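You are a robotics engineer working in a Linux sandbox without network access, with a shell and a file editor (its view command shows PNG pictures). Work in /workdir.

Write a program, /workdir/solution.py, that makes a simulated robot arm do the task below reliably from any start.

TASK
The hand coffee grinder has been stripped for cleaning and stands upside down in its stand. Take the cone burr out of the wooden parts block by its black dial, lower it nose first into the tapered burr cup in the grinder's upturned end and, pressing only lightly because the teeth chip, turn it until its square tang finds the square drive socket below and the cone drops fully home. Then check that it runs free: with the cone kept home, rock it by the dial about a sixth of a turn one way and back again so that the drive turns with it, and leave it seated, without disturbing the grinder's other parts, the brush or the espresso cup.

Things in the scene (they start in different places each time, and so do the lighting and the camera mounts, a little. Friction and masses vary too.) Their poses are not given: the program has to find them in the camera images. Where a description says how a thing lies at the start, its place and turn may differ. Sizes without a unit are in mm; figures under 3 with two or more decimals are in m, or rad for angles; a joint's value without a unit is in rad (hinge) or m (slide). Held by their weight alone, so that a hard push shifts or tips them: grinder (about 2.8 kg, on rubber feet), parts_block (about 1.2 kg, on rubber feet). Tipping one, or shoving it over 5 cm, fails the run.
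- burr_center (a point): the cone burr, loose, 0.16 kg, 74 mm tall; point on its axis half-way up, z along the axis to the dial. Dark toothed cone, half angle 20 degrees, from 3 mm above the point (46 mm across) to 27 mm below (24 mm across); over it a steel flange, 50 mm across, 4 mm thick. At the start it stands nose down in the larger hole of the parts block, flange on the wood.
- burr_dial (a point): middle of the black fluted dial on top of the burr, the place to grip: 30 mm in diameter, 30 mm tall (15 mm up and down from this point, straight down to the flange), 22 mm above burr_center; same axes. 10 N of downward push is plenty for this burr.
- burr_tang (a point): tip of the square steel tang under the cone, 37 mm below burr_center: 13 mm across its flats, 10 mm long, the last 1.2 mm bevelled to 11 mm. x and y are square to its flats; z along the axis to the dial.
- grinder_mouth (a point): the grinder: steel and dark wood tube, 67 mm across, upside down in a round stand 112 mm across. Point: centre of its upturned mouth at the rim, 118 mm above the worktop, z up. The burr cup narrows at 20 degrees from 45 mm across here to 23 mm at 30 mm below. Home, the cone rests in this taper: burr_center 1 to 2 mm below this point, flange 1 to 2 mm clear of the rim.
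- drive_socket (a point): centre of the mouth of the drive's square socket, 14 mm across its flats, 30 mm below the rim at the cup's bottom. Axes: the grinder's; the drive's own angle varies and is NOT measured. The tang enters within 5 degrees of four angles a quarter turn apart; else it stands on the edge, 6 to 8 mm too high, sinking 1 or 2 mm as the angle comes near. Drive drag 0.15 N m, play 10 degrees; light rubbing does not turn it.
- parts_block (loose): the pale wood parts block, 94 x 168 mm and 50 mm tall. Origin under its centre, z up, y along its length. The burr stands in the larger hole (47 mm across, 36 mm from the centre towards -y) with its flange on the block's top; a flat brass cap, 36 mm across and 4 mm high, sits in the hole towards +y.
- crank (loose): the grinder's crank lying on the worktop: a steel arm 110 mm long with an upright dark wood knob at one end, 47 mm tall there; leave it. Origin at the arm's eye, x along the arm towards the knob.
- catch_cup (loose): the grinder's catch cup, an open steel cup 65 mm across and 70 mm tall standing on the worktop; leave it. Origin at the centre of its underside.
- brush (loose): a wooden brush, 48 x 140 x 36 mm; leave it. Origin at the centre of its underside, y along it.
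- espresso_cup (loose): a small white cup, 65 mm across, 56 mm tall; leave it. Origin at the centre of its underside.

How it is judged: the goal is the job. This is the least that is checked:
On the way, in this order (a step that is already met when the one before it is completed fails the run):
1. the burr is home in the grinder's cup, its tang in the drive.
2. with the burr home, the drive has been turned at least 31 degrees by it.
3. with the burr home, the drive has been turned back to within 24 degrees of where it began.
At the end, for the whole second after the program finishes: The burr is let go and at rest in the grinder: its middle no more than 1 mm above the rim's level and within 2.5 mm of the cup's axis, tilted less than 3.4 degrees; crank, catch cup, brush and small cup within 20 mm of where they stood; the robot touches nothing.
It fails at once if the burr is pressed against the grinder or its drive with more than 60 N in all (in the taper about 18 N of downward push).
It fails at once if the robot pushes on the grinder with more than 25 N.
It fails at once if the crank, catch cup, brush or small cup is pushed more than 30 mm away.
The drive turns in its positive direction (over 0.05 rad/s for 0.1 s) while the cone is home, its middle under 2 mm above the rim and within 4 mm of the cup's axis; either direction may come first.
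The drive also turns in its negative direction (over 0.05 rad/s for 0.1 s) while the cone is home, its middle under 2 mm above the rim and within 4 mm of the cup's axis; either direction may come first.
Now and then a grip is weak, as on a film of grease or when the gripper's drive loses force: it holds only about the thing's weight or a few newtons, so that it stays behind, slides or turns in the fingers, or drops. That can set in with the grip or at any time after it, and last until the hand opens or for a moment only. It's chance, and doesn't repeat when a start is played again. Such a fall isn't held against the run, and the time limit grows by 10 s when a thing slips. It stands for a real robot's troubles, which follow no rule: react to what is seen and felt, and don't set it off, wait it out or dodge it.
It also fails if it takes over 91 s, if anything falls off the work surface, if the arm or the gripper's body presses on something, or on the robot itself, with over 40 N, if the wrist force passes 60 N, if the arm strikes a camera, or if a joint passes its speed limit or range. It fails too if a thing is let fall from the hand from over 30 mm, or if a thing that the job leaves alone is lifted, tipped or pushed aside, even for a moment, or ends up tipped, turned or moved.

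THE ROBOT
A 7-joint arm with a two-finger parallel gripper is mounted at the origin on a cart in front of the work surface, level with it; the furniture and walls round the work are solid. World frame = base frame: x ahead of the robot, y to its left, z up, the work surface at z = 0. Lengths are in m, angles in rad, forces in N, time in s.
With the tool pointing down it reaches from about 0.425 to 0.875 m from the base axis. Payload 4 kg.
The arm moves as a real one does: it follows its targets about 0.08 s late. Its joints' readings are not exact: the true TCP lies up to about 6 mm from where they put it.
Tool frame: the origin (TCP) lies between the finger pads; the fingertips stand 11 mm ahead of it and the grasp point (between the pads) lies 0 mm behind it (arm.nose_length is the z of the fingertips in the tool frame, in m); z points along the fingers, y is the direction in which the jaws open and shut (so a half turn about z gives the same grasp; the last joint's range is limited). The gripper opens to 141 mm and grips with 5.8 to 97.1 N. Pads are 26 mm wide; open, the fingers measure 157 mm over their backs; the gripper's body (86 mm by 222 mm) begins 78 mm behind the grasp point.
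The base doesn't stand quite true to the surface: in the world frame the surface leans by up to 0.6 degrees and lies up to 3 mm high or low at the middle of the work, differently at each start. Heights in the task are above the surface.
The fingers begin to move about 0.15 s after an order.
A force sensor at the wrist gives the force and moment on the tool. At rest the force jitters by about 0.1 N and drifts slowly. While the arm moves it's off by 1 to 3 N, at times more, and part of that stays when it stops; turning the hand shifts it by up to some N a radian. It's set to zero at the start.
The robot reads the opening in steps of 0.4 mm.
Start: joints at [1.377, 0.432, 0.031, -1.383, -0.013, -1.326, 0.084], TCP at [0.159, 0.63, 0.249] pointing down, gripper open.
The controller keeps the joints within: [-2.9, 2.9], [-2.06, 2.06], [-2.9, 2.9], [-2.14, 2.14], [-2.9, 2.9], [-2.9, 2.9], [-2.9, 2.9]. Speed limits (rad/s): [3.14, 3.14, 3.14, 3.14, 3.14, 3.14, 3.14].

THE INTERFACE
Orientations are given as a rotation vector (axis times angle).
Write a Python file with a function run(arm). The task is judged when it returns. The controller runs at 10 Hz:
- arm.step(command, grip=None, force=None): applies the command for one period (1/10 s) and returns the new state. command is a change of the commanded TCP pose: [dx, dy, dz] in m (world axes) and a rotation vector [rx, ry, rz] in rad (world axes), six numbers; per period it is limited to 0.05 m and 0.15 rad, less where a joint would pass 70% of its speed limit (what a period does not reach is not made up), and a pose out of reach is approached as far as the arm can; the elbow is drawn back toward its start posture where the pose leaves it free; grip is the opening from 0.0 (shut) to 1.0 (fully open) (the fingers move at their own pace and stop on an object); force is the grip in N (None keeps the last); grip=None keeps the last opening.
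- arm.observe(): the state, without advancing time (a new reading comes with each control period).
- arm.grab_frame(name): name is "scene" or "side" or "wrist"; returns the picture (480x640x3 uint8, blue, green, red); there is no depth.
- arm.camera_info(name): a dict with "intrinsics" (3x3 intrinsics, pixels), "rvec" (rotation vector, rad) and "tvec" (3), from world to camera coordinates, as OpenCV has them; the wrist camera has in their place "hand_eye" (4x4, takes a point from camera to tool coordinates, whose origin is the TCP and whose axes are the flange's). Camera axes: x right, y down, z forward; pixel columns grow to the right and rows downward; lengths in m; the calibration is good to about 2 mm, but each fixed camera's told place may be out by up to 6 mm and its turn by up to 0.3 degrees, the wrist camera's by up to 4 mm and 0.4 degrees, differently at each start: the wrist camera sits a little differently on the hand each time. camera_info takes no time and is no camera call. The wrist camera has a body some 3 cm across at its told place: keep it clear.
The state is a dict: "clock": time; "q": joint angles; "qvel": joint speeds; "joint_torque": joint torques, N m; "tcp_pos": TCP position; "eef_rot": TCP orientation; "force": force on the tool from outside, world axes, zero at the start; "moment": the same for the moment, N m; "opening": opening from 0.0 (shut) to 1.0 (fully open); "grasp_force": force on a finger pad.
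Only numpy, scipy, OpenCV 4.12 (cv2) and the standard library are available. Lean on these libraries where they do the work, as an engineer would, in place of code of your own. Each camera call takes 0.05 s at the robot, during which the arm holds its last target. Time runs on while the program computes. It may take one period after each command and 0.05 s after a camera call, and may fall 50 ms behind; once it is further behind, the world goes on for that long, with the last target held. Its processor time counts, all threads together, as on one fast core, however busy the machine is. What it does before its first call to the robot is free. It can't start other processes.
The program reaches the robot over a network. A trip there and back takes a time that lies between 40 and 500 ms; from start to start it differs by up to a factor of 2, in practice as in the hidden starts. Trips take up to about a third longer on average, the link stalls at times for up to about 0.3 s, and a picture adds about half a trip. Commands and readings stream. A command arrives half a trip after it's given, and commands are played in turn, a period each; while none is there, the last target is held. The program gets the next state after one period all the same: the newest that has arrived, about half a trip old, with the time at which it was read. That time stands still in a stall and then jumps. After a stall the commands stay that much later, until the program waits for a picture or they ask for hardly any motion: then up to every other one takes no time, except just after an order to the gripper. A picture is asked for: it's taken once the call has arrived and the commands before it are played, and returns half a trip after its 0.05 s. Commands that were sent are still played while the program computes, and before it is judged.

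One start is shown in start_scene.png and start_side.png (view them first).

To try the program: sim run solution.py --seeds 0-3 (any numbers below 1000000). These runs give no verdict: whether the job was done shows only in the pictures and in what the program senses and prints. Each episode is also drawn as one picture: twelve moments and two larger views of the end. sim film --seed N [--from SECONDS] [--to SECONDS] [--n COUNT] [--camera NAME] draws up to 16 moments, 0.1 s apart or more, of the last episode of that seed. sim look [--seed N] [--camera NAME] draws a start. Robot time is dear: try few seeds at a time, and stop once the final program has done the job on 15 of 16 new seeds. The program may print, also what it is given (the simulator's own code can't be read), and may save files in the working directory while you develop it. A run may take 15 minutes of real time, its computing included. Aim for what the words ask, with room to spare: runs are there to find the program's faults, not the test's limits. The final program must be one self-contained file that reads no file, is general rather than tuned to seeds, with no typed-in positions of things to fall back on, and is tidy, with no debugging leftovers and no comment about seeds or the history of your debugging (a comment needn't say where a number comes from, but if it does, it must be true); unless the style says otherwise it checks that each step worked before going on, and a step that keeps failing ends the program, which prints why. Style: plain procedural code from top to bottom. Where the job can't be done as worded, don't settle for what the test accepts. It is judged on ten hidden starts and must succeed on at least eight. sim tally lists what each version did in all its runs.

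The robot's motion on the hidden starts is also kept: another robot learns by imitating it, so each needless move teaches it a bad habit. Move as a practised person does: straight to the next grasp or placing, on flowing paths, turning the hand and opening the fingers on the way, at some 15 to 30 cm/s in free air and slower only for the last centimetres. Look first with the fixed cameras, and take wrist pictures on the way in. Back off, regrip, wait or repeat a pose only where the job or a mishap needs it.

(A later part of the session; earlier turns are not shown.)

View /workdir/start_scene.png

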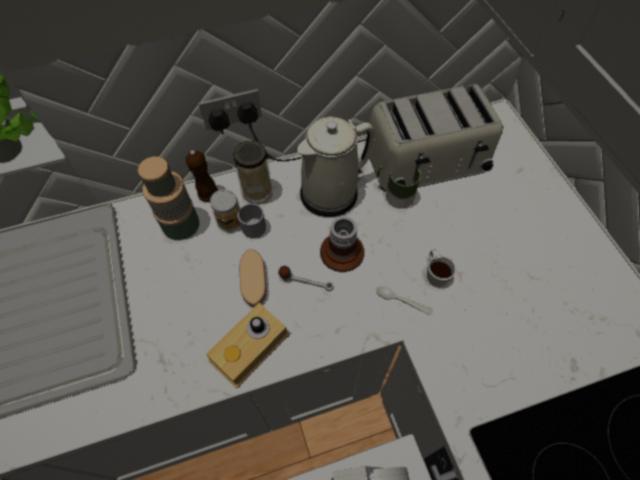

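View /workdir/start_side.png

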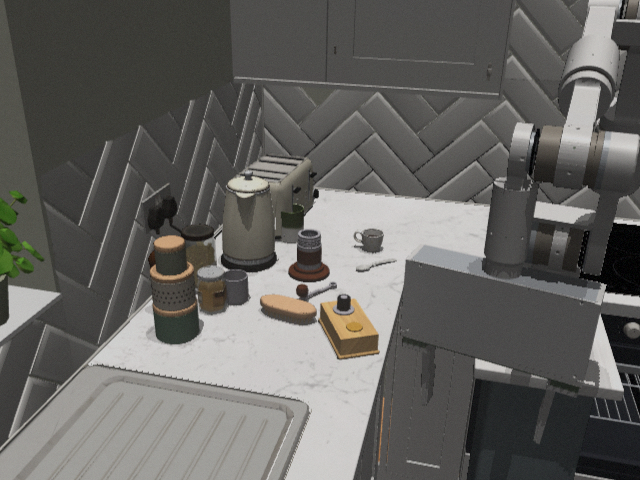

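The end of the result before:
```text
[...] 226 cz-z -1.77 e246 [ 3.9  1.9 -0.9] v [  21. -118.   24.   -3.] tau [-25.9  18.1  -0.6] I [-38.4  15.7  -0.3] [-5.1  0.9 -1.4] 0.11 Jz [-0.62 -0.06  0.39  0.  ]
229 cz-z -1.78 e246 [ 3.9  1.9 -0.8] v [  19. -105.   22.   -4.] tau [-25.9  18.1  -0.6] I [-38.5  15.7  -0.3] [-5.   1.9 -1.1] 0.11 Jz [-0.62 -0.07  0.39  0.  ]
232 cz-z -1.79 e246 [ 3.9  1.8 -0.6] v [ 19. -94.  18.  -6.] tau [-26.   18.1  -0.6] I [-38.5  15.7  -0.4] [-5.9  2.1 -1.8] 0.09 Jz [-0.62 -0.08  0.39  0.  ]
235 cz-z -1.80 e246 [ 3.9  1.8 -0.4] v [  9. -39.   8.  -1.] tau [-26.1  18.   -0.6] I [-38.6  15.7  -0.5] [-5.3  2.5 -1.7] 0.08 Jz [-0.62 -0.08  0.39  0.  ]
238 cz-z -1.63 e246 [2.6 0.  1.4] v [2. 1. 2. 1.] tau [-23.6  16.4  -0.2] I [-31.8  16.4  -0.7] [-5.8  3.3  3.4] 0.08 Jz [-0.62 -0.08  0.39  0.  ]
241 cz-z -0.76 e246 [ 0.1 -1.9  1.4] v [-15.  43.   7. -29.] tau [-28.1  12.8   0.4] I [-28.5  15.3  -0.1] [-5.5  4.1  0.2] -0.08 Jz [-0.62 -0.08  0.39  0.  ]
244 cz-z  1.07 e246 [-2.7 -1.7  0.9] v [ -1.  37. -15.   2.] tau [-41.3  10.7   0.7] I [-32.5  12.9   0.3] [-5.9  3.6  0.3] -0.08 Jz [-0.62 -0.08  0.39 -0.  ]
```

```bash
cd /workdir; python - <<'E'
s=open('src.py').read()
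a=s.index('def regrip');b=s.index('def fetch_burr')
s=s[:a]+'''def regrip(bot, mouth, yaw):
    """Let the burr stand in the cup and take a fresh hold of its dial."""
    for _ in range(TRIES):
        open_hand(bot)
        view = wrist_view(bot)
        top, found = see_dial(view, mouth + TOP_ON_EDGE * UP, 0.014)
        require(found > 0.5, "the burr slipped from the fingers and is not standing in the cup")
        lean = top - mouth
        dbg('regrip',lean*1e3,found)
        if np.hypot(*lean[:2]) < 0.003:
            top = on_axis(view, top, mouth)
        else:  # it leans on the socket's edge: close the jaws along the lean, which stands it up
            lean = at_height(view, top, mouth[2] + TOP_ON_EDGE) - mouth
            yaw = np.arctan2(lean[1], lean[0]) % np.pi - np.pi / 2
            top = mouth + TOP_ON_EDGE * UP
        if grip_dial(bot, top, yaw):
            return
    raise Failure("the dial cannot be gripped again in the cup")


'''+s[b:]
a=s.index('def see_dial');b=s.index('def see_mouth')
s=s[:a]+'''def see_dial(view, guess, reach=0.004):
    """Dial top of an upright burr, from its steel cap and its foot: exact in direction, rough in distance."""
    front = facing_angle(view, guess)
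    curves = [arc(0.00835, 0, 0, 6.15, 40, GREY), arc(0.0144, -0.030, front + 0.9, front - 0.9, 14, GREY)]
    across = np.arange(-reach, reach + 0.0001, 0.001)
    trials = grid(across, across, np.arange(-0.027, 0.0121, 0.003))
    shift, found = fit_edges(view, curves, guess, trials, np.full(3, reach))
    return guess + shift, found


def on_axis(view, seen, place):
    """Where the line of sight to a seen point passes the upright axis through place."""
    ray = seen - view["eye"]
    return view["eye"] + ray * ((place - view["eye"])[:2] @ ray[:2]) / (ray[:2] @ ray[:2])


def at_height(view, seen, height):
    """Where the line of sight to a seen point passes the given height."""
    ray = seen - view["eye"]
    return view["eye"] + ray * (height - view["eye"][2]) / ray[2]


'''+s[b:]
a=s.index('def check_hold');b=s.index('def regrip')
s=s[:a]+'''def check_hold(bot, view):
    """Update the burr's place in the fingers from a picture. Returns how far it has slid up or down."""
    expected = dial_top(bot)
    top, found = see_dial(view, expected)
    require(found > 0.5, "the burr is not upright between the fingers")
    top = on_axis(view, top, expected)
    slide = top[2] - expected[2]
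    if abs(slide) < 0.002:  # a small discrepancy is more likely sideways than up or down
        top = at_height(view, top, expected[2] + 0.3 * slide)
    dbg('hold',slide*1e3,found,bot["held"]*1e3,turned(top - bot["state"]["tcp_pos"], -yaw_of(bot["state"]))*1e3)
    bot["held"] = turned(top - bot["state"]["tcp_pos"], -yaw_of(bot["state"]))
    return slide


'''+s[b:]
s=s.replace('''    first_touch, borne = None, []
''','''    first_touch, borne, kick = None, [], 0.001 * (direction > 0)
''').replace('''        rate += np.clip(wanted - rate, -0.15, 0.15)
        lead += 0.2 * (1.8e-4 * (PRESS - force[2]) - lead)
''','''        rate += np.clip(wanted - rate, -0.15 if rate > 0 else -0.06, 0.15 if rate < 0 else 0.06)
        lead += 0.2 * ((1.8e-4 if force[2] < PRESS else 3.5e-4) * (PRESS - force[2]) - lead)
        if rate > 0.1:
            lead, kick = lead - kick, 0.0
''')
a=s.index('def seat_burr');b=s.index('def run(')
s=s[:a]+'''def seat_burr(bot, mouth):
    """Get the cone home; a picture tells a burr that has dropped home from fingers that slid down its dial."""
    wobble = 0.0
    for _ in range(TRIES + 1):
        done = press_and_turn(bot, mouth, wobble)
        if lost(bot["state"]):
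            print("The burr slipped out of the fingers; gripping it again in the cup.")
            regrip(bot, mouth, bot["yaw"])
            continue
        send(bot, bot["state"]["tcp_pos"] + 0.0005 * UP, bot["yaw"])
        slid = abs(check_hold(bot, wrist_view(bot))) > 0.002
        home = dial_top(bot)[2] - mouth[2] < TOP_AT_HOME + 0.004
        dbg('seat',done,home,(dial_top(bot)-mouth)*1e3)
        if home and not slid and bot["held"][2] > GRIP_DEPTH - 0.006:
            return
        if home or (not done and not slid and bot["held"][2] > GRIP_DEPTH + 0.003):
            print("The dial slid in the fingers; gripping it again.")
            regrip(bot, mouth, bot["yaw"])
        elif not done and not slid:
            wobble += 0.0012
    raise Failure("the tang does not find the drive's socket")


def turn_drive(bot, mouth, goal):
    """Turn the drive to the goal angle with the cone kept home. False if the dial slips or the cone lifts.

    Only turning against the drive's drag is counted, so the play and any slip are left out. The shoulder
    sticks whenever the turn reverses, which sinks the hand after a clockwise turn and lifts it after an
    anticlockwise one: the height target gets a short pulse against that, and the play is crossed slowly.
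    """
    direction = np.sign(goal - bot["drive"])
    first_yaw = last_yaw = yaw_of(bot["state"])
    axis, rate, idle = mouth[:2], 0.0, 0.0
    relief = bot["position"][2] - bot["seat"] + P[0] * (direction > 0)
    pulse = P[1] if direction > 0 else P[2]
    for _ in range(150):
        force, torque = load(bot)
        yaw = yaw_of(bot["state"])
        if torque * np.sign(yaw - last_yaw) < -DRIVE_TORQUE:
            bot["drive"], idle = bot["drive"] + yaw - last_yaw, 0.0
        else:
            idle += direction * (yaw - last_yaw)
        last_yaw = yaw
        if idle > 0.35 or lost(bot["state"]) or bot["state"]["tcp_pos"][2] - bot["seat"] > 0.0022:
            return False
        under_way = bot["yaw"] - yaw
        remaining = direction * (goal - bot["drive"] - under_way)
        if remaining < 0.03 and abs(under_way) < 0.05:
            return True
        speed = min(0.2 if abs(bot["yaw"] - first_yaw) < 0.15 else 0.5, np.sqrt(P[3] * max(0.0, remaining - 0.02)))
        rate += np.clip(direction * speed - rate, -0.08, 0.08)
        relief += 0.25 * ((2.5e-4 if force[2] > 2 else 1e-4) * (force[2] - 2) - relief)
        if remaining < 0.2 and abs(rate) < P[4]:
            relief, pulse = relief + pulse, 0.0
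        axis = axis + 0.5 * give_way(force)
        target = bot["yaw"] + rate * DT
        trace('R',bot,force,torque,dial_top(bot)[2]-mouth[2],np.array([relief,bot["drive"]*.0573]),mouth)
        send(bot, np.r_[axis - turned(bot["held"], target)[:2], bot["seat"] + relief], target)
    return False
P=[.001,-.0008,.0015,1.0,.3]

def rock_burr(bot, mouth):
    """Turn the drive a sixth of a turn, towards the side where the wrist has more room, and back."""
    bot.update(drive=0.0, seat=bot["state"]["tcp_pos"][2])
    mishaps = 0
    for goal in (ROCK_ANGLE if bot["yaw"] < 0 else -ROCK_ANGLE, 0.0):
        while not turn_drive(bot, mouth, goal):
            mishaps += 1
            require(mishaps < TRIES, "the drive does not turn with the dial")
            print("The drive did not follow the dial; gripping it again.")
            to_go = goal - bot["drive"]
            regrip(bot, mouth, np.clip(bot["yaw"], -1.1 - min(to_go, 0), 1.1 - max(to_go, 0)))
            seat_burr(bot, mouth)
            bot["seat"] = bot["state"]["tcp_pos"][2]


def leave_seated(bot, mouth):
    """Let go, draw the hand clear and see that the cone is still home."""
    home = bot["seat"] + bot["held"][2]
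    open_hand(bot)
    glide(bot, [bot["position"] + 0.05 * UP], bot["yaw"], 0.15, (0.4, 0.6))
    settle(bot, 0.001)
    view = wrist_view(bot)
    top, found = see_dial(view, np.r_[mouth[:2], home])
    dbg('end',(on_axis(view, top, mouth)[2]-home)*1e3,found)
    require(found > 0.5 and on_axis(view, top, mouth)[2] < home + 0.004, "the burr did not stay seated")


'''+s[b:]
open('src.py','w').write(s)
s=s.replace("        rock_burr(bot, mouth)\n","""        bot.update(drive=0.0, seat=bot["state"]["tcp_pos"][2]);g=ROCK_ANGLE if bot["yaw"] < 0 else -ROCK_ANGLE
        for p in ([.001,-.0008,.0015,1.0,.3],[.0005,-.0015,.0025,1.0,.3],[.0,0,.0,.4,.3]):
            P[:]=p;dbg(p)
            for goal in (g,0): dbg(turn_drive(bot,mouth,goal))
""")
open('exp.py','w').write(s)
E
cat exp.py logwrap.py > dev.py; sim run dev.py --seeds 12-13; python tr.py 80602 2;python tr.py 70985 2 R
```

```text
seed 12: ran (46.18 s, 0.16 s of it while the program computed)
  peaks (forces smoothed over 0.04 s; joint_speed as a share of its limit): {'wrist_N': 14.34, 'joint_speed': 0.27}
  printed:
    [1.0 k0] coarse 0.94 [0.54 0.17] 0.96
    [1.1 k0] [ 0.44 -0.02] 0.82
    [4.9 k35] burr [534.85 164.25  80.34] 1.00
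    [9.8 k80] mouth [427.73 -19.37 113.05] 1.00 [-2.12  6.38 -1.29]
    [9.8 k80] hold 0.30 0.98 [ 0.59  0.09 15.92] [ 0.49  0.14 16.01]
    [20.9 k188] hold -0.03 0.96 [ 0.49  0.14 16.01] [ 0.49  0.19 16.  ]
    [20.9 k188] seat True True [ 0.02  0.54 37.33]
    [20.9 k188] [0.001, -0.0008, 0.0015, 1.0, 0.3]
    [24.0 k219] True
    [27.4 k253] True
    [27.4 k253] [0.0005, -0.0015, 0.0025, 1.0, 0.3]
    [31.0 k289] True
    [34.5 k324] True
    [34.5 k324] [0.0, 0, 0.0, 0.4, 0.3]
    [38.7 k366] True
    [42.6 k405] True
    [44.8 k423] end -0.62 1.00
    The burr is home and the drive ran free both ways.
    P dur 9.0 yaw -46..6 maxFz 13.1 maxlat 3.3 maxM 0.07 h 37.3..48.9 touch [45.1]
    R dur 21.6 yaw 6..-4 maxFz 12.6 maxlat 4.3 maxM 0.33 h 37.3..38.4 touch [37.3]
    log 80602 q4 -2.04
seed 13: ran (46.49 s, 0.19 s of it while the program computed)
  peaks (forces smoothed over 0.04 s; joint_speed as a share of its limit): {'wrist_N': 10.49, 'joint_speed': 0.16}
  printed:
    [0.7 k0] coarse 0.92 [0.48 0.17] 0.98
    [0.8 k0] [ 0.57 -0.29] 0.84
    [4.7 k37] burr [479.11 162.91  80.43] 0.97
    [10.7 k93] mouth [ 568.83 -287.59  112.84] 0.98 [-0.28  4.5  -1.59]
    [10.7 k93] hold 0.47 0.94 [ 0.22 -0.1  14.73] [ 0.07 -0.05 14.87]
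    [20.3 k187] hold -0.01 0.94 [ 0.07 -0.05 14.87] [ 0.07  0.01 14.86]
    [20.3 k187] seat True True [-0.13  0.37 34.55]
    [20.3 k187] [0.001, -0.0008, 0.0015, 1.0, 0.3]
    [23.5 k219] True
    [27.2 k256] True
    [27.2 k256] [0.0005, -0.0015, 0.0025, 1.0, 0.3]
    [30.9 k293] True
    [34.6 k330] True
    [34.6 k330] [0.0, 0, 0.0, 0.4, 0.3]
    [38.8 k372] True
    [42.9 k413] True
    [45.1 k431] end -0.60 0.98
    The burr is home and the drive ran free both ways.
    P dur 7.6 yaw -46..-23 maxFz 5.9 maxlat 2.5 maxM 0.03 h 34.6..48.1 touch [42.3]
    R dur 22.5 yaw -23..-32 maxFz 10.6 maxlat 4.4 maxM 0.40 h 34.3..36.4 touch [34.5]
    log 70985 q4 -1.93
seed 12 drawn, picture: /workdir/pics/film_26_12.png
seed 13 drawn, picture: /workdir/pics/film_26_13.png
2 run
[1.0 k0] coarse 0.94 [0.54 0.17] 0.96
[1.1 k0] [ 0.44 -0.02] 0.82
[4.9 k35] burr [534.85 164.25  80.34] 1.00
[9.8 k80] mouth [427.73 -19.37 113.05] 1.00 [-2.12  6.38 -1.29]
[9.8 k80] hold 0.30 0.98 [ 0.59  0.09 15.92] [ 0.49  0.14 16.01]
P 96 11.4 yaw -45.9 h 48.92 [-0.8 -0.  -0.5] -0.01 [0. 0.] [-0.07 -1.05] 18
P 98 11.6 yaw -45.8 h 47.59 [-0.2 -0.2  0.2] -0.00 [0. 0.] [-0.01 -0.81] 18
P 100 11.8 yaw -45.8 h 47.57 [-0.2  0.1 -0.2] -0.00 [0. 0.] [ 0.03 -0.43] 18
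P 102 12.0 yaw -45.7 h 46.64 [-0.2  0.1 -0. ] -0.00 [0. 0.] [-0.03 -0.15] 18
P 104 12.2 yaw -45.7 h 46.40 [-0.3 -0.3 -0.2] 0.00 [0. 0.] [ 0.04 -0.03] 18
P 106 12.4 yaw -45.7 h 45.69 [-0.3 -0.2  0.3] 0.00 [0. 0.] [0.04 0.2 ] 18
P 108 12.6 yaw -45.7 h 45.47 [-0.2 -0.2  2.1] 0.00 [0. 0.] [0.03 0.21] 18
P 110 12.8 yaw -45.7 h 45.14 [-0.8 -0.1  5.2] 0.01 [0. 0.] [0.13 0.19] 18
P 112 13.0 yaw -45.2 h 45.00 [-1.2 -0.5  6.7] 0.01 [0. 0.] [0.19 0.23] 18
P 114 13.2 yaw -43.5 h 44.85 [-2.1 -1.   9. ] -0.03 [-0.03 -0.02] [0.38 0.28] 18
P 116 13.4 yaw -40.7 h 44.63 [-2.6 -0.7 13.1] -0.07 [-0.09 -0.04] [0.78 0.26] 18
P 118 13.6 yaw -37.7 h 44.64 [-1.7 -1.  12.6] -0.06 [-0.14 -0.05] [1.02 0.37] 18
P 120 13.8 yaw -34.8 h 44.79 [-1.6 -0.9 10. ] -0.03 [-0.17 -0.07] [1.09 0.45] 18
P 122 14.0 yaw -31.7 h 44.97 [-0.3 -0.7  7.9] -0.04 [-0.17 -0.07] [1.15 0.56] 18
P 124 14.2 yaw -28.7 h 45.04 [-0.9 -1.2  7.6] -0.02 [-0.17 -0.07] [1.14 0.59] 18
P 126 14.4 yaw -25.7 h 45.02 [-0.4 -0.8  8. ] -0.03 [-0.17 -0.07] [1.13 0.57] 18
P 128 14.6 yaw -22.8 h 44.96 [-0.3 -0.6  7.9] -0.03 [-0.17 -0.07] [1.1  0.53] 18
P 130 14.8 yaw -19.8 h 44.90 [-0.4 -1.1  8.5] -0.04 [-0.17 -0.07] [1.08 0.49] 18
P 132 15.0 yaw -16.8 h 44.85 [-0.4 -1.6  8.6] -0.04 [-0.17 -0.08] [1.07 0.45] 18
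P 134 15.2 yaw -13.8 h 44.80 [-0.9 -0.7  8.3] -0.03 [-0.17 -0.08] [1.06 0.41] 18
P 136 15.4 yaw -10.8 h 44.76 [-0.1 -1.1  8.6] -0.03 [-0.17 -0.08] [1.05 0.37] 18
P 138 15.6 yaw -7.8 h 44.69 [-0.1 -1.   8.2] 0.00 [-0.17 -0.08] [0.99 0.27] 18
P 140 15.8 yaw -5.1 h 44.61 [-0.5 -1.6  8. ] -0.01 [-0.18 -0.09] [0.87 0.1 ] 18
P 142 16.0 yaw -1.9 h 44.53 [-0.1 -1.5  8.5] -0.02 [-0.18 -0.11] [ 0.75 -0.11] 18
P 144 16.2 yaw 1.0 h 44.33 [ 0.6 -1.6  2.2] -0.00 [-0.18 -0.11] [0.69 0.02] 18
P 146 16.4 yaw 4.2 h 43.63 [ 0.5 -0.4 -0.2] -0.01 [-0.18 -0.11] [0.16 0.75] 18
P 148 16.6 yaw 5.9 h 44.05 [ 0.2  0.5 -0.5] 0.00 [-0.18 -0.11] [0.07 0.32] 18
P 150 16.8 yaw 6.0 h 43.72 [ 0.   0.3 -0.2] 0.00 [-0.18 -0.11] [-0.24  0.17] 18
P 152 17.0 yaw 6.0 h 43.73 [ 0.2  0.3 -0.3] 0.00 [-0.18 -0.11] [-0.23  0.15] 18
P 154 17.2 yaw 6.0 h 43.58 [ 0.3  0.2 -0.3] 0.01 [-0.18 -0.11] [-0.14  0.06] 18
P 156 17.4 yaw 6.0 h 43.48 [-0.   0.3 -0.4] 0.00 [-0.18 -0.11] [-0.1   0.04] 18
P 158 17.6 yaw 6.0 h 43.35 [ 0.   0.5 -0.2] 0.01 [-0.18 -0.11] [-0.07  0.05] 18
P 160 17.8 yaw 6.0 h 43.08 [-0.2  0.2 -0.3] 0.01 [-0.18 -0.11] [-0.06  0.06] 18
P 162 18.0 yaw 6.0 h 42.59 [0.1 0.3 0.3] 0.02 [-0.18 -0.11] [-0.07  0.09] 18
P 164 18.2 yaw 6.0 h 42.08 [ 0.1  0.2 -0.1] 0.01 [-0.18 -0.11] [-0.08  0.11] 18
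P 166 18.4 yaw 6.1 h 41.59 [-0.   0.5 -0.2] 0.02 [-0.18 -0.11] [-0.09  0.12] 18
P 168 18.6 yaw 6.1 h 41.05 [-0.1  0.1  0.1] 0.02 [-0.18 -0.11] [-0.1   0.14] 18
P 170 18.8 yaw 6.1 h 40.53 [0.3 0.2 0.2] -0.00 [-0.18 -0.11] [-0.12  0.14] 18
P 172 19.0 yaw 6.0 h 40.01 [0.8 0.3 0.3] 0.00 [-0.18 -0.11] [-0.12  0.12] 18
P 174 19.2 yaw 6.0 h 39.49 [0.4 0.5 0.3] 0.00 [-0.18 -0.11] [-0.14  0.11] 18
P 176 19.4 yaw 6.0 h 38.97 [0.6 0.5 0.3] 0.00 [-0.18 -0.11] [-0.14  0.11] 18
P 178 19.6 yaw 6.0 h 38.47 [0.2 0.3 0.5] 0.00 [-0.18 -0.11] [-0.15  0.2 ] 18
P 180 19.8 yaw 6.0 h 37.99 [0.7 0.3 0.5] -0.00 [-0.18 -0.11] [-0.12  0.39] 18
P 182 20.0 yaw 6.0 h 37.57 [0.4 1.1 1.5] -0.00 [-0.18 -0.11] [-0.04  0.49] 18
P 184 20.2 yaw 6.0 h 37.39 [0.1 2.5 4.6] 0.01 [-0.18 -0.07] [0.01 0.51] 18
P 186 20.4 yaw 6.0 h 37.34 [0.2 3.3 7.4] -0.00 [-0.17  0.03] [0.02 0.49] 18
[20.9 k188] hold -0.03 0.96 [ 0.49  0.14 16.01] [ 0.49  0.19 16.  ]
[20.9 k188] seat True True [ 0.02  0.54 37.33]
[20.9 k188] [0.001, -0.0008, 0.0015, 1.0, 0.3]
R 188 20.9 yaw 6.0 h 37.33 [0.3 3.  7.5] 0.01 [0.72 0.  ] [0. 0.] 18
R 190 21.1 yaw 6.0 h 37.33 [0.2 3.1 7.6] 0.00 [1. 0.] [-0. -0.] 18
R 192 21.3 yaw 5.5 h 37.30 [-0.   1.9  6.1] 0.12 [ 1.07 -0.45] [0.01 0.05] 18
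R 194 21.5 yaw 3.2 h 37.37 [1.7 2.  1.6] 0.07 [ 0.71 -1.41] [-0.07  0.01] 18
R 196 21.7 yaw 1.1 h 37.55 [ 3.4  0.9 -1.7] 0.14 [ 0.27 -3.6 ] [-0.18 -0.02] 18
R 198 21.9 yaw -1.1 h 37.59 [ 3.7  0.9 -2.3] 0.20 [-0.04 -5.81] [-0.17 -0.01] 18
R 200 22.1 yaw -3.7 h 37.54 [ 2.8  1.5 -0.7] 0.19 [-0.15 -8.38] [-0.13 -0.02] 18
R 202 22.3 yaw -7.7 h 37.49 [1.4 0.4 1.2] 0.20 [ -0.12 -12.4 ] [-0.08 -0.04] 18
R 204 22.5 yaw -13.2 h 37.49 [ 1.9 -0.1  1.2] 0.16 [ -0.09 -17.82] [-0.04 -0.06] 18
R 206 22.7 yaw -18.9 h 37.50 [1.8 0.3 1.1] 0.17 [ -0.08 -23.54] [-0.02 -0.08] 18
R 208 22.9 yaw -24.6 h 37.51 [2.  0.4 1.6] 0.18 [ -0.06 -29.28] [-0.02 -0.12] 18
R 210 23.1 yaw -30.3 h 37.52 [1.3 0.6 1.7] 0.19 [ -0.04 -35.  ] [ 0.02 -0.16] 18
R 212 23.3 yaw -36.1 h 37.53 [1.9 0.7 2.1] 0.17 [ -0.02 -40.74] [-0.   -0.17] 18
R 214 23.5 yaw -41.8 h 37.54 [1.8 0.2 1.1] 0.17 [ -0.05 -46.43] [ 0.01 -0.2 ] 18
R 216 23.7 yaw -46.7 h 37.56 [1.7 0.1 1. ] 0.18 [  1.05 -51.41] [ 0.06 -0.25] 18
R 218 23.9 yaw -50.5 h 37.67 [ 2.8  0.3 -3.3] 0.18 [  0.45 -55.2 ] [-0.04 -0.21] 18
[24.0 k219] True
R 220 24.1 yaw -53.0 h 37.80 [ 3.2 -0.5 -6.6] 0.18 [  0.42 -57.64] [-0.11 -0.21] 18
R 222 24.3 yaw -54.0 h 37.75 [ 2.4 -0.2 -4.7] 0.18 [ -0.06 -58.7 ] [-0.07 -0.21] 18
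R 224 24.5 yaw -52.7 h 37.72 [ 2.2 -0.3 -2.7] 0.01 [ -0.28 -58.7 ] [-0.01 -0.21] 18
R 226 24.7 yaw -50.9 h 37.49 [-0.5  0.3  3.3] -0.09 [ -0.09 -58.06] [ 0.22 -0.32] 18
R 228 24.9 yaw -48.2 h 37.43 [-0.6  0.7  3.7] -0.13 [  0.12 -55.35] [ 0.21 -0.3 ] 18
R 230 25.1 yaw -45.8 h 37.44 [-0.5  0.4  3.4] -0.11 [  0.24 -52.89] [ 0.16 -0.28] 18
R 232 25.3 yaw -43.5 h 37.43 [-0.3 -0.1  2.4] -0.08 [  0.2 -51.7] [ 0.15 -0.26] 18
R 234 25.5 yaw -40.4 h 37.41 [-0.7 -0.   2.4] -0.07 [  0.13 -51.7 ] [ 0.16 -0.24] 18
R 236 25.7 yaw -35.7 h 37.40 [0.1 1.  2.1] -0.20 [  0.11 -47.05] [ 0.13 -0.22] 18
R 238 25.9 yaw -30.1 h 37.41 [-0.3  1.5  3. ] -0.27 [  0.16 -41.41] [ 0.12 -0.18] 18
R 240 26.1 yaw -24.3 h 37.38 [0.8 0.4 2.3] -0.24 [  0.14 -35.65] [ 0.11 -0.14] 18
R 242 26.3 yaw -18.6 h 37.38 [-0.   1.4  2.7] -0.26 [  0.15 -29.93] [ 0.1 -0.1] 18
R 244 26.5 yaw -12.9 h 37.37 [0.3 1.3 2.3] -0.24 [  0.1 -24.2] [ 0.08 -0.05] 18
R 246 26.7 yaw -7.1 h 37.36 [0.2 1.5 3.7] -0.22 [  0.22 -18.46] [ 0.07 -0.02] 18
R 248 26.9 yaw -1.5 h 37.36 [0.3 0.4 3.3] -0.29 [  0.24 -12.83] [0.05 0.03] 18
R 250 27.1 yaw 3.0 h 37.35 [0.5 1.6 1.5] -0.22 [-0.47 -8.31] [0.02 0.06] 18
R 252 27.3 yaw 7.0 h 37.31 [0.3 0.8 4.1] -0.26 [-0.13 -4.31] [0.01 0.09] 18
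[27.4 k253] True
[27.4 k253] [0.0005, -0.0015, 0.0025, 1.0, 0.3]
R 254 27.5 yaw 9.4 h 37.27 [-0.1  1.   5.9] -0.28 [ 0.37 -1.89] [-0.    0.12] 18
R 256 27.7 yaw 10.3 h 37.28 [-0.1  0.8  4.6] -0.28 [ 0.54 -1.05] [-0.01  0.12] 18
R 258 27.9 yaw 9.2 h 37.32 [-0.2  0.1  2.8] 0.02 [ 0.43 -1.05] [0.   0.15] 18
R 260 28.1 yaw 7.0 h 37.43 [ 0.3 -0.2 -0.2] 0.02 [ 0.17 -1.05] [-0.04  0.16] 18
R 262 28.3 yaw 4.4 h 37.61 [ 2.  -0.2  0.5] 0.02 [ 0.02 -1.05] [-0.23  0.03] 18
R 264 28.5 yaw 2.0 h 37.86 [ 1.  -0.1  0.4] 0.02 [-0.07 -1.05] [-0.25 -0.04] 18
R 266 28.7 yaw -0.5 h 37.51 [1.5 0.5 0.4] 0.01 [-0.11 -1.05] [-0.08  0.05] 18
R 268 28.9 yaw -4.4 h 37.40 [1.1 0.1 1.8] 0.12 [-0.07 -3.34] [0.01 0.04] 18
R 270 29.1 yaw -9.7 h 37.40 [0.9 0.5 1.7] 0.20 [-0.04 -8.68] [0.03 0.02] 18
R 272 29.3 yaw -15.4 h 37.43 [1.7 0.  1.5] 0.24 [ -0.04 -14.39] [ 0.05 -0.01] 18
R 274 29.5 yaw -20.9 h 37.42 [ 0.3 -0.5  1.4] 0.19 [ -0.05 -19.91] [ 0.04 -0.04] 18
R 276 29.7 yaw -26.9 h 37.43 [ 0.5 -0.3  1.1] 0.18 [ -0.07 -25.88] [ 0.05 -0.08] 18
R 278 29.9 yaw -32.6 h 37.45 [ 0.6 -1.3  1.4] 0.23 [ -0.06 -31.58] [ 0.08 -0.13] 18
R 280 30.1 yaw -36.9 h 37.45 [ 1.  -0.4  1.1] 0.19 [ -0.07 -35.91] [ 0.08 -0.15] 18
R 282 30.3 yaw -43.5 h 37.46 [ 0.7 -0.4  0.7] 0.21 [ -0.08 -42.45] [ 0.09 -0.21] 18
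R 284 30.5 yaw -48.7 h 37.48 [ 0.2 -0.3  1.5] 0.21 [  2.44 -47.71] [ 0.1  -0.24] 18
R 286 30.7 yaw -53.4 h 37.48 [ 0.5 -0.1  1.8] 0.21 [  1.36 -52.4 ] [ 0.11 -0.27] 18
R 288 30.9 yaw -57.0 h 37.91 [  4.1  -0.6 -12.5] 0.18 [  0.31 -55.98] [-0.19 -0.24] 18
[31.0 k289] True
R 290 31.1 yaw -59.2 h 38.00 [  4.2  -0.4 -11.8] 0.20 [ -0.17 -58.15] [-0.26 -0.25] 18
R 292 31.3 yaw -59.8 h 37.90 [ 2.8 -0.4 -7.4] 0.17 [ -0.56 -58.82] [-0.17 -0.25] 18
R 294 31.5 yaw -58.7 h 37.87 [ 2.1 -0.  -6.1] 0.02 [ -0.69 -58.82] [-0.15 -0.21] 18
R 296 31.7 yaw -56.6 h 37.63 [-0.5  0.   1.4] -0.01 [ -0.46 -58.82] [ 0.08 -0.4 ] 18
R 298 31.9 yaw -54.4 h 37.40 [-2.2 -0.2 10. ] -0.23 [  0.26 -57.58] [ 0.16 -0.31] 18
R 300 32.1 yaw -52.2 h 37.39 [-2.   0.6  8.9] -0.26 [  0.93 -55.41] [ 0.14 -0.29] 18
R 302 32.3 yaw -49.7 h 37.47 [-1.  -0.   3.3] -0.13 [  0.84 -52.86] [ 0.12 -0.26] 18
R 304 32.5 yaw -45.9 h 37.62 [ 0.1 -0.2 -1. ] -0.01 [  0.38 -52.86] [ 0.08 -0.22] 18
R 306 32.6 yaw -44.4 h 37.62 [-0.   0.8 -0.6] -0.09 [  0.1  -51.31] [ 0.07 -0.23] 18
R 308 32.9 yaw -37.4 h 37.56 [-0.6  0.5  1.2] -0.15 [  0.04 -44.37] [ 0.05 -0.23] 18
R 310 33.1 yaw -31.9 h 37.52 [0.2 0.7 3.2] -0.20 [  0.11 -38.81] [ 0.02 -0.16] 18
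R 312 33.3 yaw -26.1 h 37.49 [-0.4  0.9  3.1] -0.17 [  0.21 -33.08] [ 0.02 -0.16] 18
R 314 33.5 yaw -20.4 h 37.48 [-0.5  0.7  2.9] -0.18 [  0.29 -27.35] [-0.01 -0.12] 18
R 316 33.7 yaw -14.7 h 37.50 [-0.3  1.4  2.3] -0.19 [  0.2  -21.63] [-0.03 -0.08] 18
R 318 33.9 yaw -9.0 h 37.50 [0.3 0.3 2.3] -0.19 [ -1.35 -15.89] [-0.06 -0.06] 18
R 320 34.1 yaw -3.5 h 37.48 [1.1 1.5 2.3] -0.20 [ -0.74 -10.48] [-0.07 -0.04] 18
R 322 34.3 yaw 0.7 h 37.42 [-1.2  1.   6.6] -0.21 [-0.08 -6.19] [-0.04 -0.01] 18
[34.5 k324] True
[34.5 k324] [0.0, 0, 0.0, 0.4, 0.3]
R 324 34.5 yaw 3.8 h 37.31 [-2.2  0.7  9.9] -0.28 [ 0.95 -3.14] [-0.01  0.02] 18
R 326 34.7 yaw 5.5 h 37.37 [-1.1  0.4  6.1] -0.25 [ 1.06 -1.4 ] [-0.03  0.02] 18
R 328 34.9 yaw 6.0 h 37.49 [0.4 0.3 0.1] -0.18 [ 0.62 -0.98] [-0.09  0.01] 18
R 330 35.1 yaw 4.7 h 37.57 [ 0.4 -1.1 -2.9] -0.03 [ 0.16 -0.98] [-0.11  0.03] 18
R 332 35.3 yaw 2.5 h 37.85 [-0.1 -0.4 -0.9] 0.00 [-0.07 -0.98] [-0.22 -0.07] 18
R 334 35.5 yaw 0.4 h 38.00 [ 0.3  0.1 -0.3] -0.00 [-0.15 -0.98] [-0.15 -0.14] 18
R 336 35.7 yaw -2.2 h 37.82 [ 0.1 -0.   0.3] 0.01 [-0.17 -0.98] [-0.15 -0.1 ] 18
R 338 35.9 yaw -4.1 h 37.51 [ 0.1 -0.1  0.4] 0.02 [-0.17 -0.98] [-0.07 -0.03] 18
R 340 36.1 yaw -7.1 h 37.42 [ 0.3 -0.2  1.6] 0.08 [-0.12 -0.98] [-0.02 -0.03] 18
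R 342 36.3 yaw -11.4 h 37.42 [ 0.3 -0.2  1.9] 0.21 [-0.02 -5.2 ] [-0.   -0.03] 18
R 344 36.5 yaw -17.2 h 37.46 [-0.2 -0.4  2.2] 0.26 [ -0.   -11.04] [ 0.01 -0.05] 18
R 346 36.7 yaw -22.7 h 37.46 [ 0.9 -0.4  1.2] 0.20 [ -0.04 -16.57] [ 0.   -0.09] 18
R 348 36.9 yaw -28.7 h 37.47 [ 0.2 -0.2  1.7] 0.22 [ -0.03 -22.53] [ 0.02 -0.11] 18
R 350 37.1 yaw -34.3 h 37.49 [0.  0.3 1.4] 0.24 [ -0.04 -28.12] [ 0.03 -0.13] 18
R 352 37.3 yaw -39.2 h 37.48 [ 0.2 -0.7  1.7] 0.21 [ -0.04 -33.09] [ 0.03 -0.17] 18
R 354 37.5 yaw -44.1 h 37.50 [ 0.1 -0.1  1.4] 0.23 [ -0.04 -37.97] [ 0.04 -0.2 ] 18
R 356 37.7 yaw -48.3 h 37.51 [-0.7 -0.6  2.2] 0.25 [ -0.02 -42.18] [ 0.05 -0.22] 18
R 358 37.9 yaw -52.1 h 37.50 [-0.3 -0.7  1.1] 0.21 [ -0.04 -45.98] [ 0.04 -0.25] 18
R 360 38.1 yaw -55.6 h 37.50 [-0.8  0.   2.7] 0.23 [  0.02 -49.41] [ 0.04 -0.27] 18
R 362 38.3 yaw -58.4 h 37.49 [-0.8 -0.7  3.2] 0.26 [  0.12 -52.24] [ 0.04 -0.27] 18
R 364 38.5 yaw -60.6 h 37.50 [-0.8 -1.2  4.6] 0.29 [  0.34 -54.47] [ 0.04 -0.26] 18
[38.7 k366] True
R 366 38.7 yaw -62.6 h 37.50 [-0.7 -1.6  4.1] 0.30 [  0.44 -56.41] [ 0.04 -0.26] 18
R 368 38.9 yaw -63.9 h 37.51 [-0.9 -2.4  3.5] 0.25 [  0.43 -57.76] [ 0.03 -0.25] 18
R 370 39.1 yaw -64.6 h 37.53 [-0.6 -2.2  2.7] 0.24 [  0.34 -58.48] [ 0.02 -0.24] 18
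R 372 39.3 yaw -63.8 h 37.51 [-0.6 -2.1  4.4] -0.02 [  0.38 -58.48] [ 0.04 -0.25] 18
R 374 39.5 yaw -61.7 h 37.42 [-0.6 -1.5  9.3] -0.27 [  0.93 -56.36] [ 0.06 -0.22] 18
R 376 39.7 yaw -59.4 h 37.42 [-1.  -2.2  8.6] -0.27 [  1.34 -54.08] [ 0.08 -0.2 ] 18
R 378 39.9 yaw -56.9 h 37.54 [-0.6 -2.5  0.3] -0.06 [  0.88 -52.89] [ 0.12 -0.13] 18
R 380 40.1 yaw -54.3 h 38.20 [-0.7 -2.  -0.6] -0.02 [  0.38 -52.89] [0.13 0.15] 18
R 382 40.3 yaw -51.4 h 38.43 [-0.6 -1.8 -0.7] -0.03 [  0.09 -52.89] [-0.11  0.2 ] 18
R 384 40.5 yaw -46.9 h 38.31 [-0.3 -2.3  2.5] -0.17 [  0.05 -48.42] [-0.14  0.1 ] 18
R 386 40.7 yaw -41.3 h 38.25 [-0.1 -1.1  3.6] -0.15 [  0.19 -42.76] [-0.15  0.07] 18
R 388 40.9 yaw -35.5 h 38.22 [-1.  -1.   5.1] -0.14 [  0.39 -37.04] [-0.12  0.03] 18
R 390 41.1 yaw -30.0 h 38.23 [-0.5 -2.1  3.7] -0.16 [  0.43 -31.44] [-0.16  0.03] 18
R 392 41.3 yaw -25.2 h 38.24 [-0.1 -1.9  3.4] -0.15 [  0.38 -26.7 ] [-0.21  0.05] 18
R 394 41.5 yaw -20.1 h 38.26 [-0.4 -2.4  2. ] -0.14 [  0.24 -21.61] [-0.24  0.06] 18
R 396 41.7 yaw -15.9 h 38.24 [ 0.1 -2.   3. ] -0.16 [  0.21 -17.4 ] [-0.24  0.05] 18
R 398 41.9 yaw -12.2 h 38.22 [ 0.7 -1.4  2.9] -0.15 [  0.18 -13.65] [-0.19  0.04] 18
R 400 42.1 yaw -9.0 h 38.13 [-0.7 -0.7  6. ] -0.13 [  0.48 -10.43] [-0.02 -0.  ] 18
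R 402 42.3 yaw -6.0 h 38.10 [-0.9 -0.7  7.2] -0.14 [ 0.84 -7.51] [ 0.02 -0.01] 18
R 404 42.5 yaw -3.7 h 38.12 [-1.4 -0.9  6.1] -0.14 [ 0.96 -5.2 ] [-0.    0.01] 18
[42.6 k405] True
[44.8 k423] end -0.62 1.00
[0.7 k0] coarse 0.92 [0.48 0.17] 0.98
[0.8 k0] [ 0.57 -0.29] 0.84
[4.7 k37] burr [479.11 162.91  80.43] 0.97
[10.7 k93] mouth [ 568.83 -287.59  112.84] 0.98 [-0.28  4.5  -1.59]
[10.7 k93] hold 0.47 0.94 [ 0.22 -0.1  14.73] [ 0.07 -0.05 14.87]
[20.3 k187] hold -0.01 0.94 [ 0.07 -0.05 14.87] [ 0.07  0.01 14.86]
[20.3 k187] seat True True [-0.13  0.37 34.55]
[20.3 k187] [0.001, -0.0008, 0.0015, 1.0, 0.3]
R 188 20.4 yaw -23.0 h 34.55 [-2.   1.2  6.3] 0.03 [1.32 0.  ] [-0. -0.] 18
R 190 20.6 yaw -22.6 h 34.47 [-1.2  0.8  4.1] -0.00 [1.05 0.  ] [-0.09  0.04] 18
R 192 20.8 yaw -20.7 h 34.37 [-2.7  1.2  7.7] -0.20 [1.12 1.89] [-0.06  0.04] 18
R 194 21.0 yaw -18.5 h 34.36 [-3.   2.   9.3] -0.27 [1.44 4.14] [-0.01  0.01] 18
R 196 21.2 yaw -16.1 h 34.38 [-2.7  2.2  8. ] -0.21 [1.5  6.46] [-0.02  0.03] 18
R 198 21.4 yaw -13.7 h 34.37 [-2.8  1.3  7.3] -0.19 [1.44 8.88] [-0.03  0.04] 18
R 200 21.5 yaw -12.4 h 34.37 [-2.1  0.9  6.8] -0.19 [ 1.33 10.21] [-0.04  0.05] 18
R 202 21.8 yaw -7.9 h 34.37 [-1.4  1.5  7.1] -0.30 [ 1.29 14.74] [-0.07  0.04] 18
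R 204 22.0 yaw -4.5 h 34.38 [-0.9  1.2  7. ] -0.38 [ 1.26 18.1 ] [-0.07  0.06] 18
R 206 22.2 yaw 1.0 h 34.36 [0.3 0.6 6.7] -0.31 [ 1.22 23.58] [-0.08  0.07] 18
R 208 22.4 yaw 6.9 h 34.36 [-0.8  1.2  6.3] -0.31 [ 1.18 29.55] [-0.08  0.09] 18
R 210 22.6 yaw 12.4 h 34.38 [-1.1  0.7  6.8] -0.38 [ 1.21 34.99] [-0.08  0.08] 18
R 212 22.8 yaw 18.1 h 34.36 [0.1 1.4 7. ] -0.33 [ 1.2  40.74] [-0.07  0.09] 18
R 214 23.0 yaw 23.8 h 34.36 [-0.7  1.3  6.4] -0.35 [ 0.59 46.41] [-0.07  0.09] 18
R 216 23.1 yaw 25.1 h 34.37 [-0.   1.7  6.2] -0.38 [ 0.79 47.72] [-0.07  0.08] 18
R 218 23.4 yaw 32.4 h 34.31 [-0.9  1.1 10.1] -0.39 [ 1.23 55.  ] [-0.05  0.06] 18
[23.5 k219] True
R 220 23.6 yaw 34.7 h 34.31 [-1.   1.1 10.3] -0.39 [ 1.61 57.35] [-0.04  0.07] 18
R 222 23.7 yaw 35.4 h 34.31 [-0.1  1.   9.3] -0.37 [ 1.7  57.97] [-0.11  0.02] 18
R 224 24.0 yaw 35.5 h 34.37 [ 0.8 -0.3  4.2] -0.02 [ 1.35 58.41] [-0.22  0.02] 18
R 226 24.2 yaw 33.7 h 34.89 [ 0.5 -0.1 -3.4] -0.00 [ 0.56 58.41] [-0.42  0.08] 18
R 228 24.4 yaw 31.3 h 36.42 [-0.2 -0.3  0.1] 0.00 [ 0.23 58.41] [-0.17  0.51] 18
R 230 24.6 yaw 28.9 h 35.66 [-0.  -0.2 -0.6] 0.00 [ 0.02 58.41] [-0.42  0.37] 18
R 232 24.8 yaw 26.6 h 34.92 [-0.5 -0.1 -0. ] -0.00 [-0.08 58.41] [-0.31  0.07] 18
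R 234 25.0 yaw 24.4 h 34.67 [-0.4  0.4  0.3] 0.00 [-0.12 58.41] [-0.25  0.06] 18
R 236 25.2 yaw 20.5 h 34.62 [-0.5 -0.6  0.7] 0.16 [-0.13 56.32] [-0.31  0.05] 18
R 238 25.4 yaw 15.4 h 34.62 [-0.2 -0.5  0.7] 0.19 [-0.12 51.22] [-0.3   0.05] 18
R 240 25.6 yaw 9.9 h 34.63 [-0.1 -0.8 -0.1] 0.18 [-0.14 45.74] [-0.29  0.04] 18
R 242 25.8 yaw 3.7 h 34.62 [ 0.1 -0.8  1.4] 0.17 [-0.12 39.53] [-0.3   0.06] 18
R 244 26.0 yaw -2.1 h 34.64 [-0.5 -0.1  0.5] 0.16 [-0.13 33.8 ] [-0.29  0.03] 18
R 246 26.2 yaw -7.5 h 34.62 [-0.4 -0.3  1.4] 0.16 [-0.11 28.31] [-0.26  0.03] 18
R 248 26.4 yaw -13.3 h 34.63 [-1.2  0.6  1.7] 0.15 [-0.08 22.58] [-0.3   0.01] 18
R 250 26.6 yaw -19.2 h 34.64 [-0.8 -0.5  1.1] 0.17 [-0.08 16.61] [-0.28 -0.01] 18
R 252 26.8 yaw -24.5 h 34.65 [-0.2 -0.   0.7] 0.17 [ 1.03 11.32] [-0.3  -0.04] 18
R 254 27.0 yaw -29.2 h 34.66 [-0.7 -0.2  1.2] 0.17 [0.54 6.64] [-0.29 -0.05] 18
[27.2 k256] True
[27.2 k256] [0.0005, -0.0015, 0.0025, 1.0, 0.3]
R 256 27.2 yaw -32.3 h 34.78 [ 0.1 -0.4 -2.9] 0.18 [0.51 3.51] [-0.31 -0.05] 18
R 258 27.4 yaw -34.6 h 34.78 [ 0.2 -0.6 -2.6] 0.17 [0.08 1.24] [-0.31 -0.04] 18
R 260 27.6 yaw -35.0 h 34.68 [ 0.1 -0.2  1.6] 0.14 [-0.04  0.78] [-0.29 -0.  ] 18
R 262 27.8 yaw -34.0 h 34.58 [-3.2  1.2  4.9] -0.03 [0.34 0.78] [-0.1  -0.07] 18
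R 264 28.0 yaw -31.6 h 34.51 [-3.6  1.9  4.6] -0.10 [0.46 2.02] [-0.14 -0.04] 18
R 266 28.2 yaw -29.1 h 34.52 [-3.1  1.3  2.6] -0.07 [0.37 3.26] [-0.15 -0.04] 18
R 268 28.4 yaw -26.8 h 34.56 [-2.5  0.6  1.1] -0.03 [0.19 3.26] [-0.15 -0.04] 18
R 270 28.6 yaw -24.6 h 34.67 [-2.   0.6  0.5] -0.01 [0.05 3.26] [-0.12 -0.05] 18
R 272 28.8 yaw -21.4 h 34.74 [-2.   0.9  0.3] -0.03 [-0.04  3.26] [-0.1  -0.06] 18
R 274 29.0 yaw -16.8 h 34.71 [-1.4  0.9  1.1] -0.17 [-0.07  7.85] [-0.12 -0.04] 18
R 276 29.2 yaw -11.4 h 34.69 [-2.1  1.   1.3] -0.17 [-0.08 13.29] [-0.06 -0.02] 18
R 278 29.4 yaw -5.6 h 34.68 [-2.1  1.2  0.6] -0.17 [-0.11 19.02] [-0.05  0.01] 18
R 280 29.6 yaw 0.1 h 34.68 [-1.6  0.8  1.3] -0.17 [-0.09 24.75] [-0.05  0.05] 18
R 282 29.8 yaw 6.1 h 34.68 [-1.7  1.1  1.4] -0.16 [-0.08 30.72] [-0.04  0.09] 18
R 284 30.0 yaw 11.5 h 34.68 [-1.7  1.8  2.1] -0.17 [-0.04 36.2 ] [-0.08  0.09] 18
R 286 30.2 yaw 17.3 h 34.68 [-2.   0.9  1.5] -0.17 [-0.06 41.93] [-0.07  0.13] 18
R 288 30.4 yaw 22.9 h 34.68 [-0.9  1.1  1. ] -0.17 [-1.2  47.54] [-0.07  0.14] 18
R 290 30.6 yaw 27.6 h 34.68 [-1.1  1.   1.2] -0.17 [-0.73 52.22] [-0.11  0.11] 18
R 292 30.8 yaw 31.2 h 34.51 [-2.3  1.7  6.8] -0.18 [-0.04 55.85] [-0.06  0.08] 18
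[30.9 k293] True
R 294 31.0 yaw 33.3 h 34.51 [-2.8  2.   7.5] -0.19 [ 0.55 57.95] [-0.06  0.07] 18
R 296 31.2 yaw 34.1 h 34.55 [-0.4  0.5  5. ] -0.19 [ 0.73 58.8 ] [-0.15  0.13] 18
R 298 31.4 yaw 33.7 h 34.73 [ 0.3 -0.4 -2.6] -0.04 [ 0.32 58.8 ] [-0.34  0.11] 18
R 300 31.6 yaw 31.5 h 35.92 [ 0.1 -0.2 -1.6] -0.00 [-0.04 58.8 ] [-0.39  0.27] 18
R 302 31.8 yaw 29.1 h 35.96 [-0.3 -0.1 -0.5] 0.00 [-0.13 58.8 ] [0.05 0.3 ] 18
R 304 32.0 yaw 26.9 h 34.97 [ 0.  -0.   0.1] 0.02 [-0.16 58.8 ] [-0.26  0.16] 18
R 306 32.2 yaw 24.7 h 34.65 [ 0.  -0.2  0.9] 0.02 [-0.15 58.8 ] [-0.27  0.04] 18
R 308 32.4 yaw 22.3 h 34.55 [0.1 0.2 1.6] 0.03 [-0.12 58.8 ] [-0.27  0.04] 18
R 310 32.6 yaw 18.6 h 34.51 [-0.3  0.1  1.8] 0.17 [-0.07 56.74] [-0.26  0.01] 18
R 312 32.8 yaw 13.0 h 34.52 [-1.6  0.8  2.6] 0.22 [ 0.02 51.21] [-0.22 -0.  ] 18
R 314 33.0 yaw 7.5 h 34.50 [-2.3  1.3  3.6] 0.19 [ 0.18 45.71] [-0.18  0.  ] 18
R 316 33.2 yaw 1.8 h 34.50 [-2.3  1.   2.3] 0.19 [ 0.15 39.99] [-0.16  0.  ] 18
R 318 33.4 yaw -3.9 h 34.53 [-2.8  0.4  1.6] 0.22 [ 0.09 34.27] [-0.18 -0.02] 18
R 320 33.6 yaw -9.6 h 34.53 [-1.9  0.9  2. ] 0.19 [ 0.04 28.53] [-0.16 -0.02] 18
R 322 33.8 yaw -15.4 h 34.53 [-2.5  1.1  3. ] 0.19 [ 0.08 22.8 ] [-0.18 -0.03] 18
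R 324 34.0 yaw -21.1 h 34.54 [-2.1  0.4  2.4] 0.19 [ 0.12 17.08] [-0.17 -0.04] 18
R 326 34.2 yaw -26.8 h 34.54 [-1.9  0.8  2.1] 0.19 [ 1.99 11.32] [-0.17 -0.05] 18
R 328 34.4 yaw -31.2 h 34.56 [-2.6  0.3  2.1] 0.22 [1.15 6.97] [-0.18 -0.04] 18
[34.6 k330] True
[34.6 k330] [0.0, 0, 0.0, 0.4, 0.3]
R 330 34.6 yaw -34.7 h 34.78 [ 0.1 -0.5 -6.3] 0.19 [0.36 3.48] [-0.3  -0.05] 18
R 332 34.8 yaw -36.8 h 34.79 [ 0.  -0.2 -6.5] 0.18 [-0.16  1.33] [-0.31 -0.05] 18
R 334 35.0 yaw -37.4 h 34.69 [ 0.1  0.1 -1.9] 0.14 [-0.32  0.79] [-0.3  -0.01] 18
R 336 35.2 yaw -36.4 h 34.59 [-3.9  1.8  0.8] -0.01 [-0.2   0.79] [-0.09 -0.08] 18
R 338 35.4 yaw -33.9 h 34.60 [-3.3  1.6  2. ] -0.07 [-0.11  0.79] [-0.11 -0.07] 18
R 340 35.6 yaw -31.5 h 34.59 [-3.9  1.8  2.6] -0.06 [0.02 0.79] [-0.09 -0.07] 18
R 342 35.8 yaw -29.1 h 34.54 [-3.4  1.7  2.5] -0.05 [0.07 0.79] [-0.11 -0.05] 18
R 344 36.0 yaw -26.8 h 34.53 [-2.7  1.1  1.2] -0.05 [0.03 0.79] [-0.12 -0.04] 18
R 346 36.2 yaw -23.7 h 34.55 [-2.7  1.   1.2] -0.06 [-0.01  0.79] [-0.13 -0.02] 18
R 348 36.4 yaw -19.4 h 34.54 [-2.7  1.7  1.4] -0.21 [-0.03  5.14] [-0.15 -0.01] 18
R 350 36.6 yaw -13.5 h 34.52 [-2.6  1.6  1.3] -0.18 [-0.06 11.05] [-0.12  0.  ] 18
R 352 36.8 yaw -7.7 h 34.52 [-2.5  1.6  1.2] -0.19 [-0.07 16.78] [-0.1   0.02] 18
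R 354 37.0 yaw -2.3 h 34.52 [-3.4  1.3  1.2] -0.20 [-0.09 22.25] [-0.13  0.04] 18
R 356 37.2 yaw 3.6 h 34.51 [-2.5  1.5  1.5] -0.18 [-0.07 28.09] [-0.1   0.05] 18
R 358 37.4 yaw 8.7 h 34.51 [-2.3  1.   0.8] -0.19 [-0.08 33.25] [-0.11  0.06] 18
R 360 37.6 yaw 13.2 h 34.52 [-2.3  1.7  1.5] -0.20 [-0.07 37.73] [-0.13  0.05] 18
R 362 37.8 yaw 17.5 h 34.51 [-2.3  1.4  1.3] -0.19 [-0.09 41.98] [-0.12  0.08] 18
R 364 38.0 yaw 21.2 h 34.51 [-1.7  1.6  1.2] -0.19 [-0.08 45.75] [-0.12  0.07] 18
R 366 38.2 yaw 24.7 h 34.52 [-1.2  0.9  0.7] -0.21 [-0.1  49.24] [-0.16  0.08] 18
R 368 38.4 yaw 27.6 h 34.54 [-0.7  0.2  0.8] -0.22 [-0.11 52.06] [-0.18  0.07] 18
R 370 38.6 yaw 29.8 h 34.54 [-0.2  0.9  1.1] -0.22 [-0.11 54.32] [-0.19  0.07] 18
[38.8 k372] True
R 372 38.8 yaw 31.7 h 34.53 [0.2 0.4 0.7] -0.22 [-0.11 56.2 ] [-0.19  0.07] 18
R 374 39.0 yaw 33.1 h 34.56 [ 1.1  0.  -0.6] -0.21 [-0.16 57.62] [-0.23  0.09] 18
R 376 39.2 yaw 33.7 h 34.58 [ 0.7 -0.3 -0.9] -0.21 [-0.22 58.25] [-0.25  0.1 ] 18
R 378 39.4 yaw 33.0 h 34.71 [ 1.9 -0.5 -6.1] 0.01 [-0.47 58.25] [-0.41  0.05] 18
R 380 39.6 yaw 30.4 h 35.32 [-0.   0.3 -0.6] 0.00 [-0.48 58.25] [-0.33  0.24] 18
R 382 39.8 yaw 27.9 h 34.89 [-0.3  0.1  0.3] -0.00 [-0.35 58.25] [-0.31  0.06] 18
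R 384 40.0 yaw 25.5 h 34.57 [0.1 0.1 2.1] 0.05 [-0.21 58.25] [-0.27  0.02] 18
R 386 40.2 yaw 23.2 h 34.50 [0.1 0.8 2.6] 0.06 [-0.07 58.25] [-0.28  0.02] 18
R 388 40.4 yaw 20.4 h 34.48 [-0.2 -0.1  2.9] 0.10 [ 0.07 56.61] [-0.3   0.01] 18
R 390 40.6 yaw 15.6 h 34.48 [ 0.1 -0.3  2.9] 0.23 [ 0.11 51.83] [-0.29  0.  ] 18
R 392 40.8 yaw 10.2 h 34.50 [-0.1 -0.4  1.5] 0.23 [ 0.06 46.4 ] [-0.29  0.  ] 18
R 394 41.0 yaw 4.4 h 34.49 [ 0.  -0.   1.9] 0.20 [ 0.04 40.66] [-0.27  0.01] 18
R 396 41.2 yaw -1.3 h 34.50 [-0.7 -0.4  2.1] 0.23 [ 0.04 34.96] [-0.25 -0.  ] 18
R 398 41.4 yaw -7.0 h 34.49 [-1.6  0.1  2.5] 0.18 [ 0.08 29.27] [-0.25 -0.  ] 18
R 400 41.6 yaw -12.0 h 34.49 [-1.2 -0.1  2.2] 0.20 [ 0.05 24.3 ] [-0.24 -0.01] 18
R 402 41.8 yaw -16.3 h 34.51 [-1.3 -0.2  3.1] 0.23 [ 0.11 19.99] [-0.24 -0.01] 18
R 404 42.0 yaw -20.3 h 34.51 [-0.9  0.4  2.7] 0.20 [ 0.16 15.93] [-0.24 -0.01] 18
R 406 42.2 yaw -23.9 h 34.51 [-0.5  0.4  2.5] 0.20 [ 0.13 12.31] [-0.23 -0.02] 18
R 408 42.4 yaw -27.1 h 34.52 [-0.9 -0.4  2.5] 0.21 [0.12 9.15] [-0.23 -0.01] 18
R 410 42.6 yaw -29.7 h 34.53 [-1.  -0.5  1.7] 0.22 [0.06 6.51] [-0.22 -0.01] 18
R 412 42.8 yaw -31.9 h 34.54 [-1.4  0.5  2.3] 0.25 [0.05 4.36] [-0.21  0.  ] 18
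[42.9 k413] True
[45.1 k431] end -0.60 0.98
```

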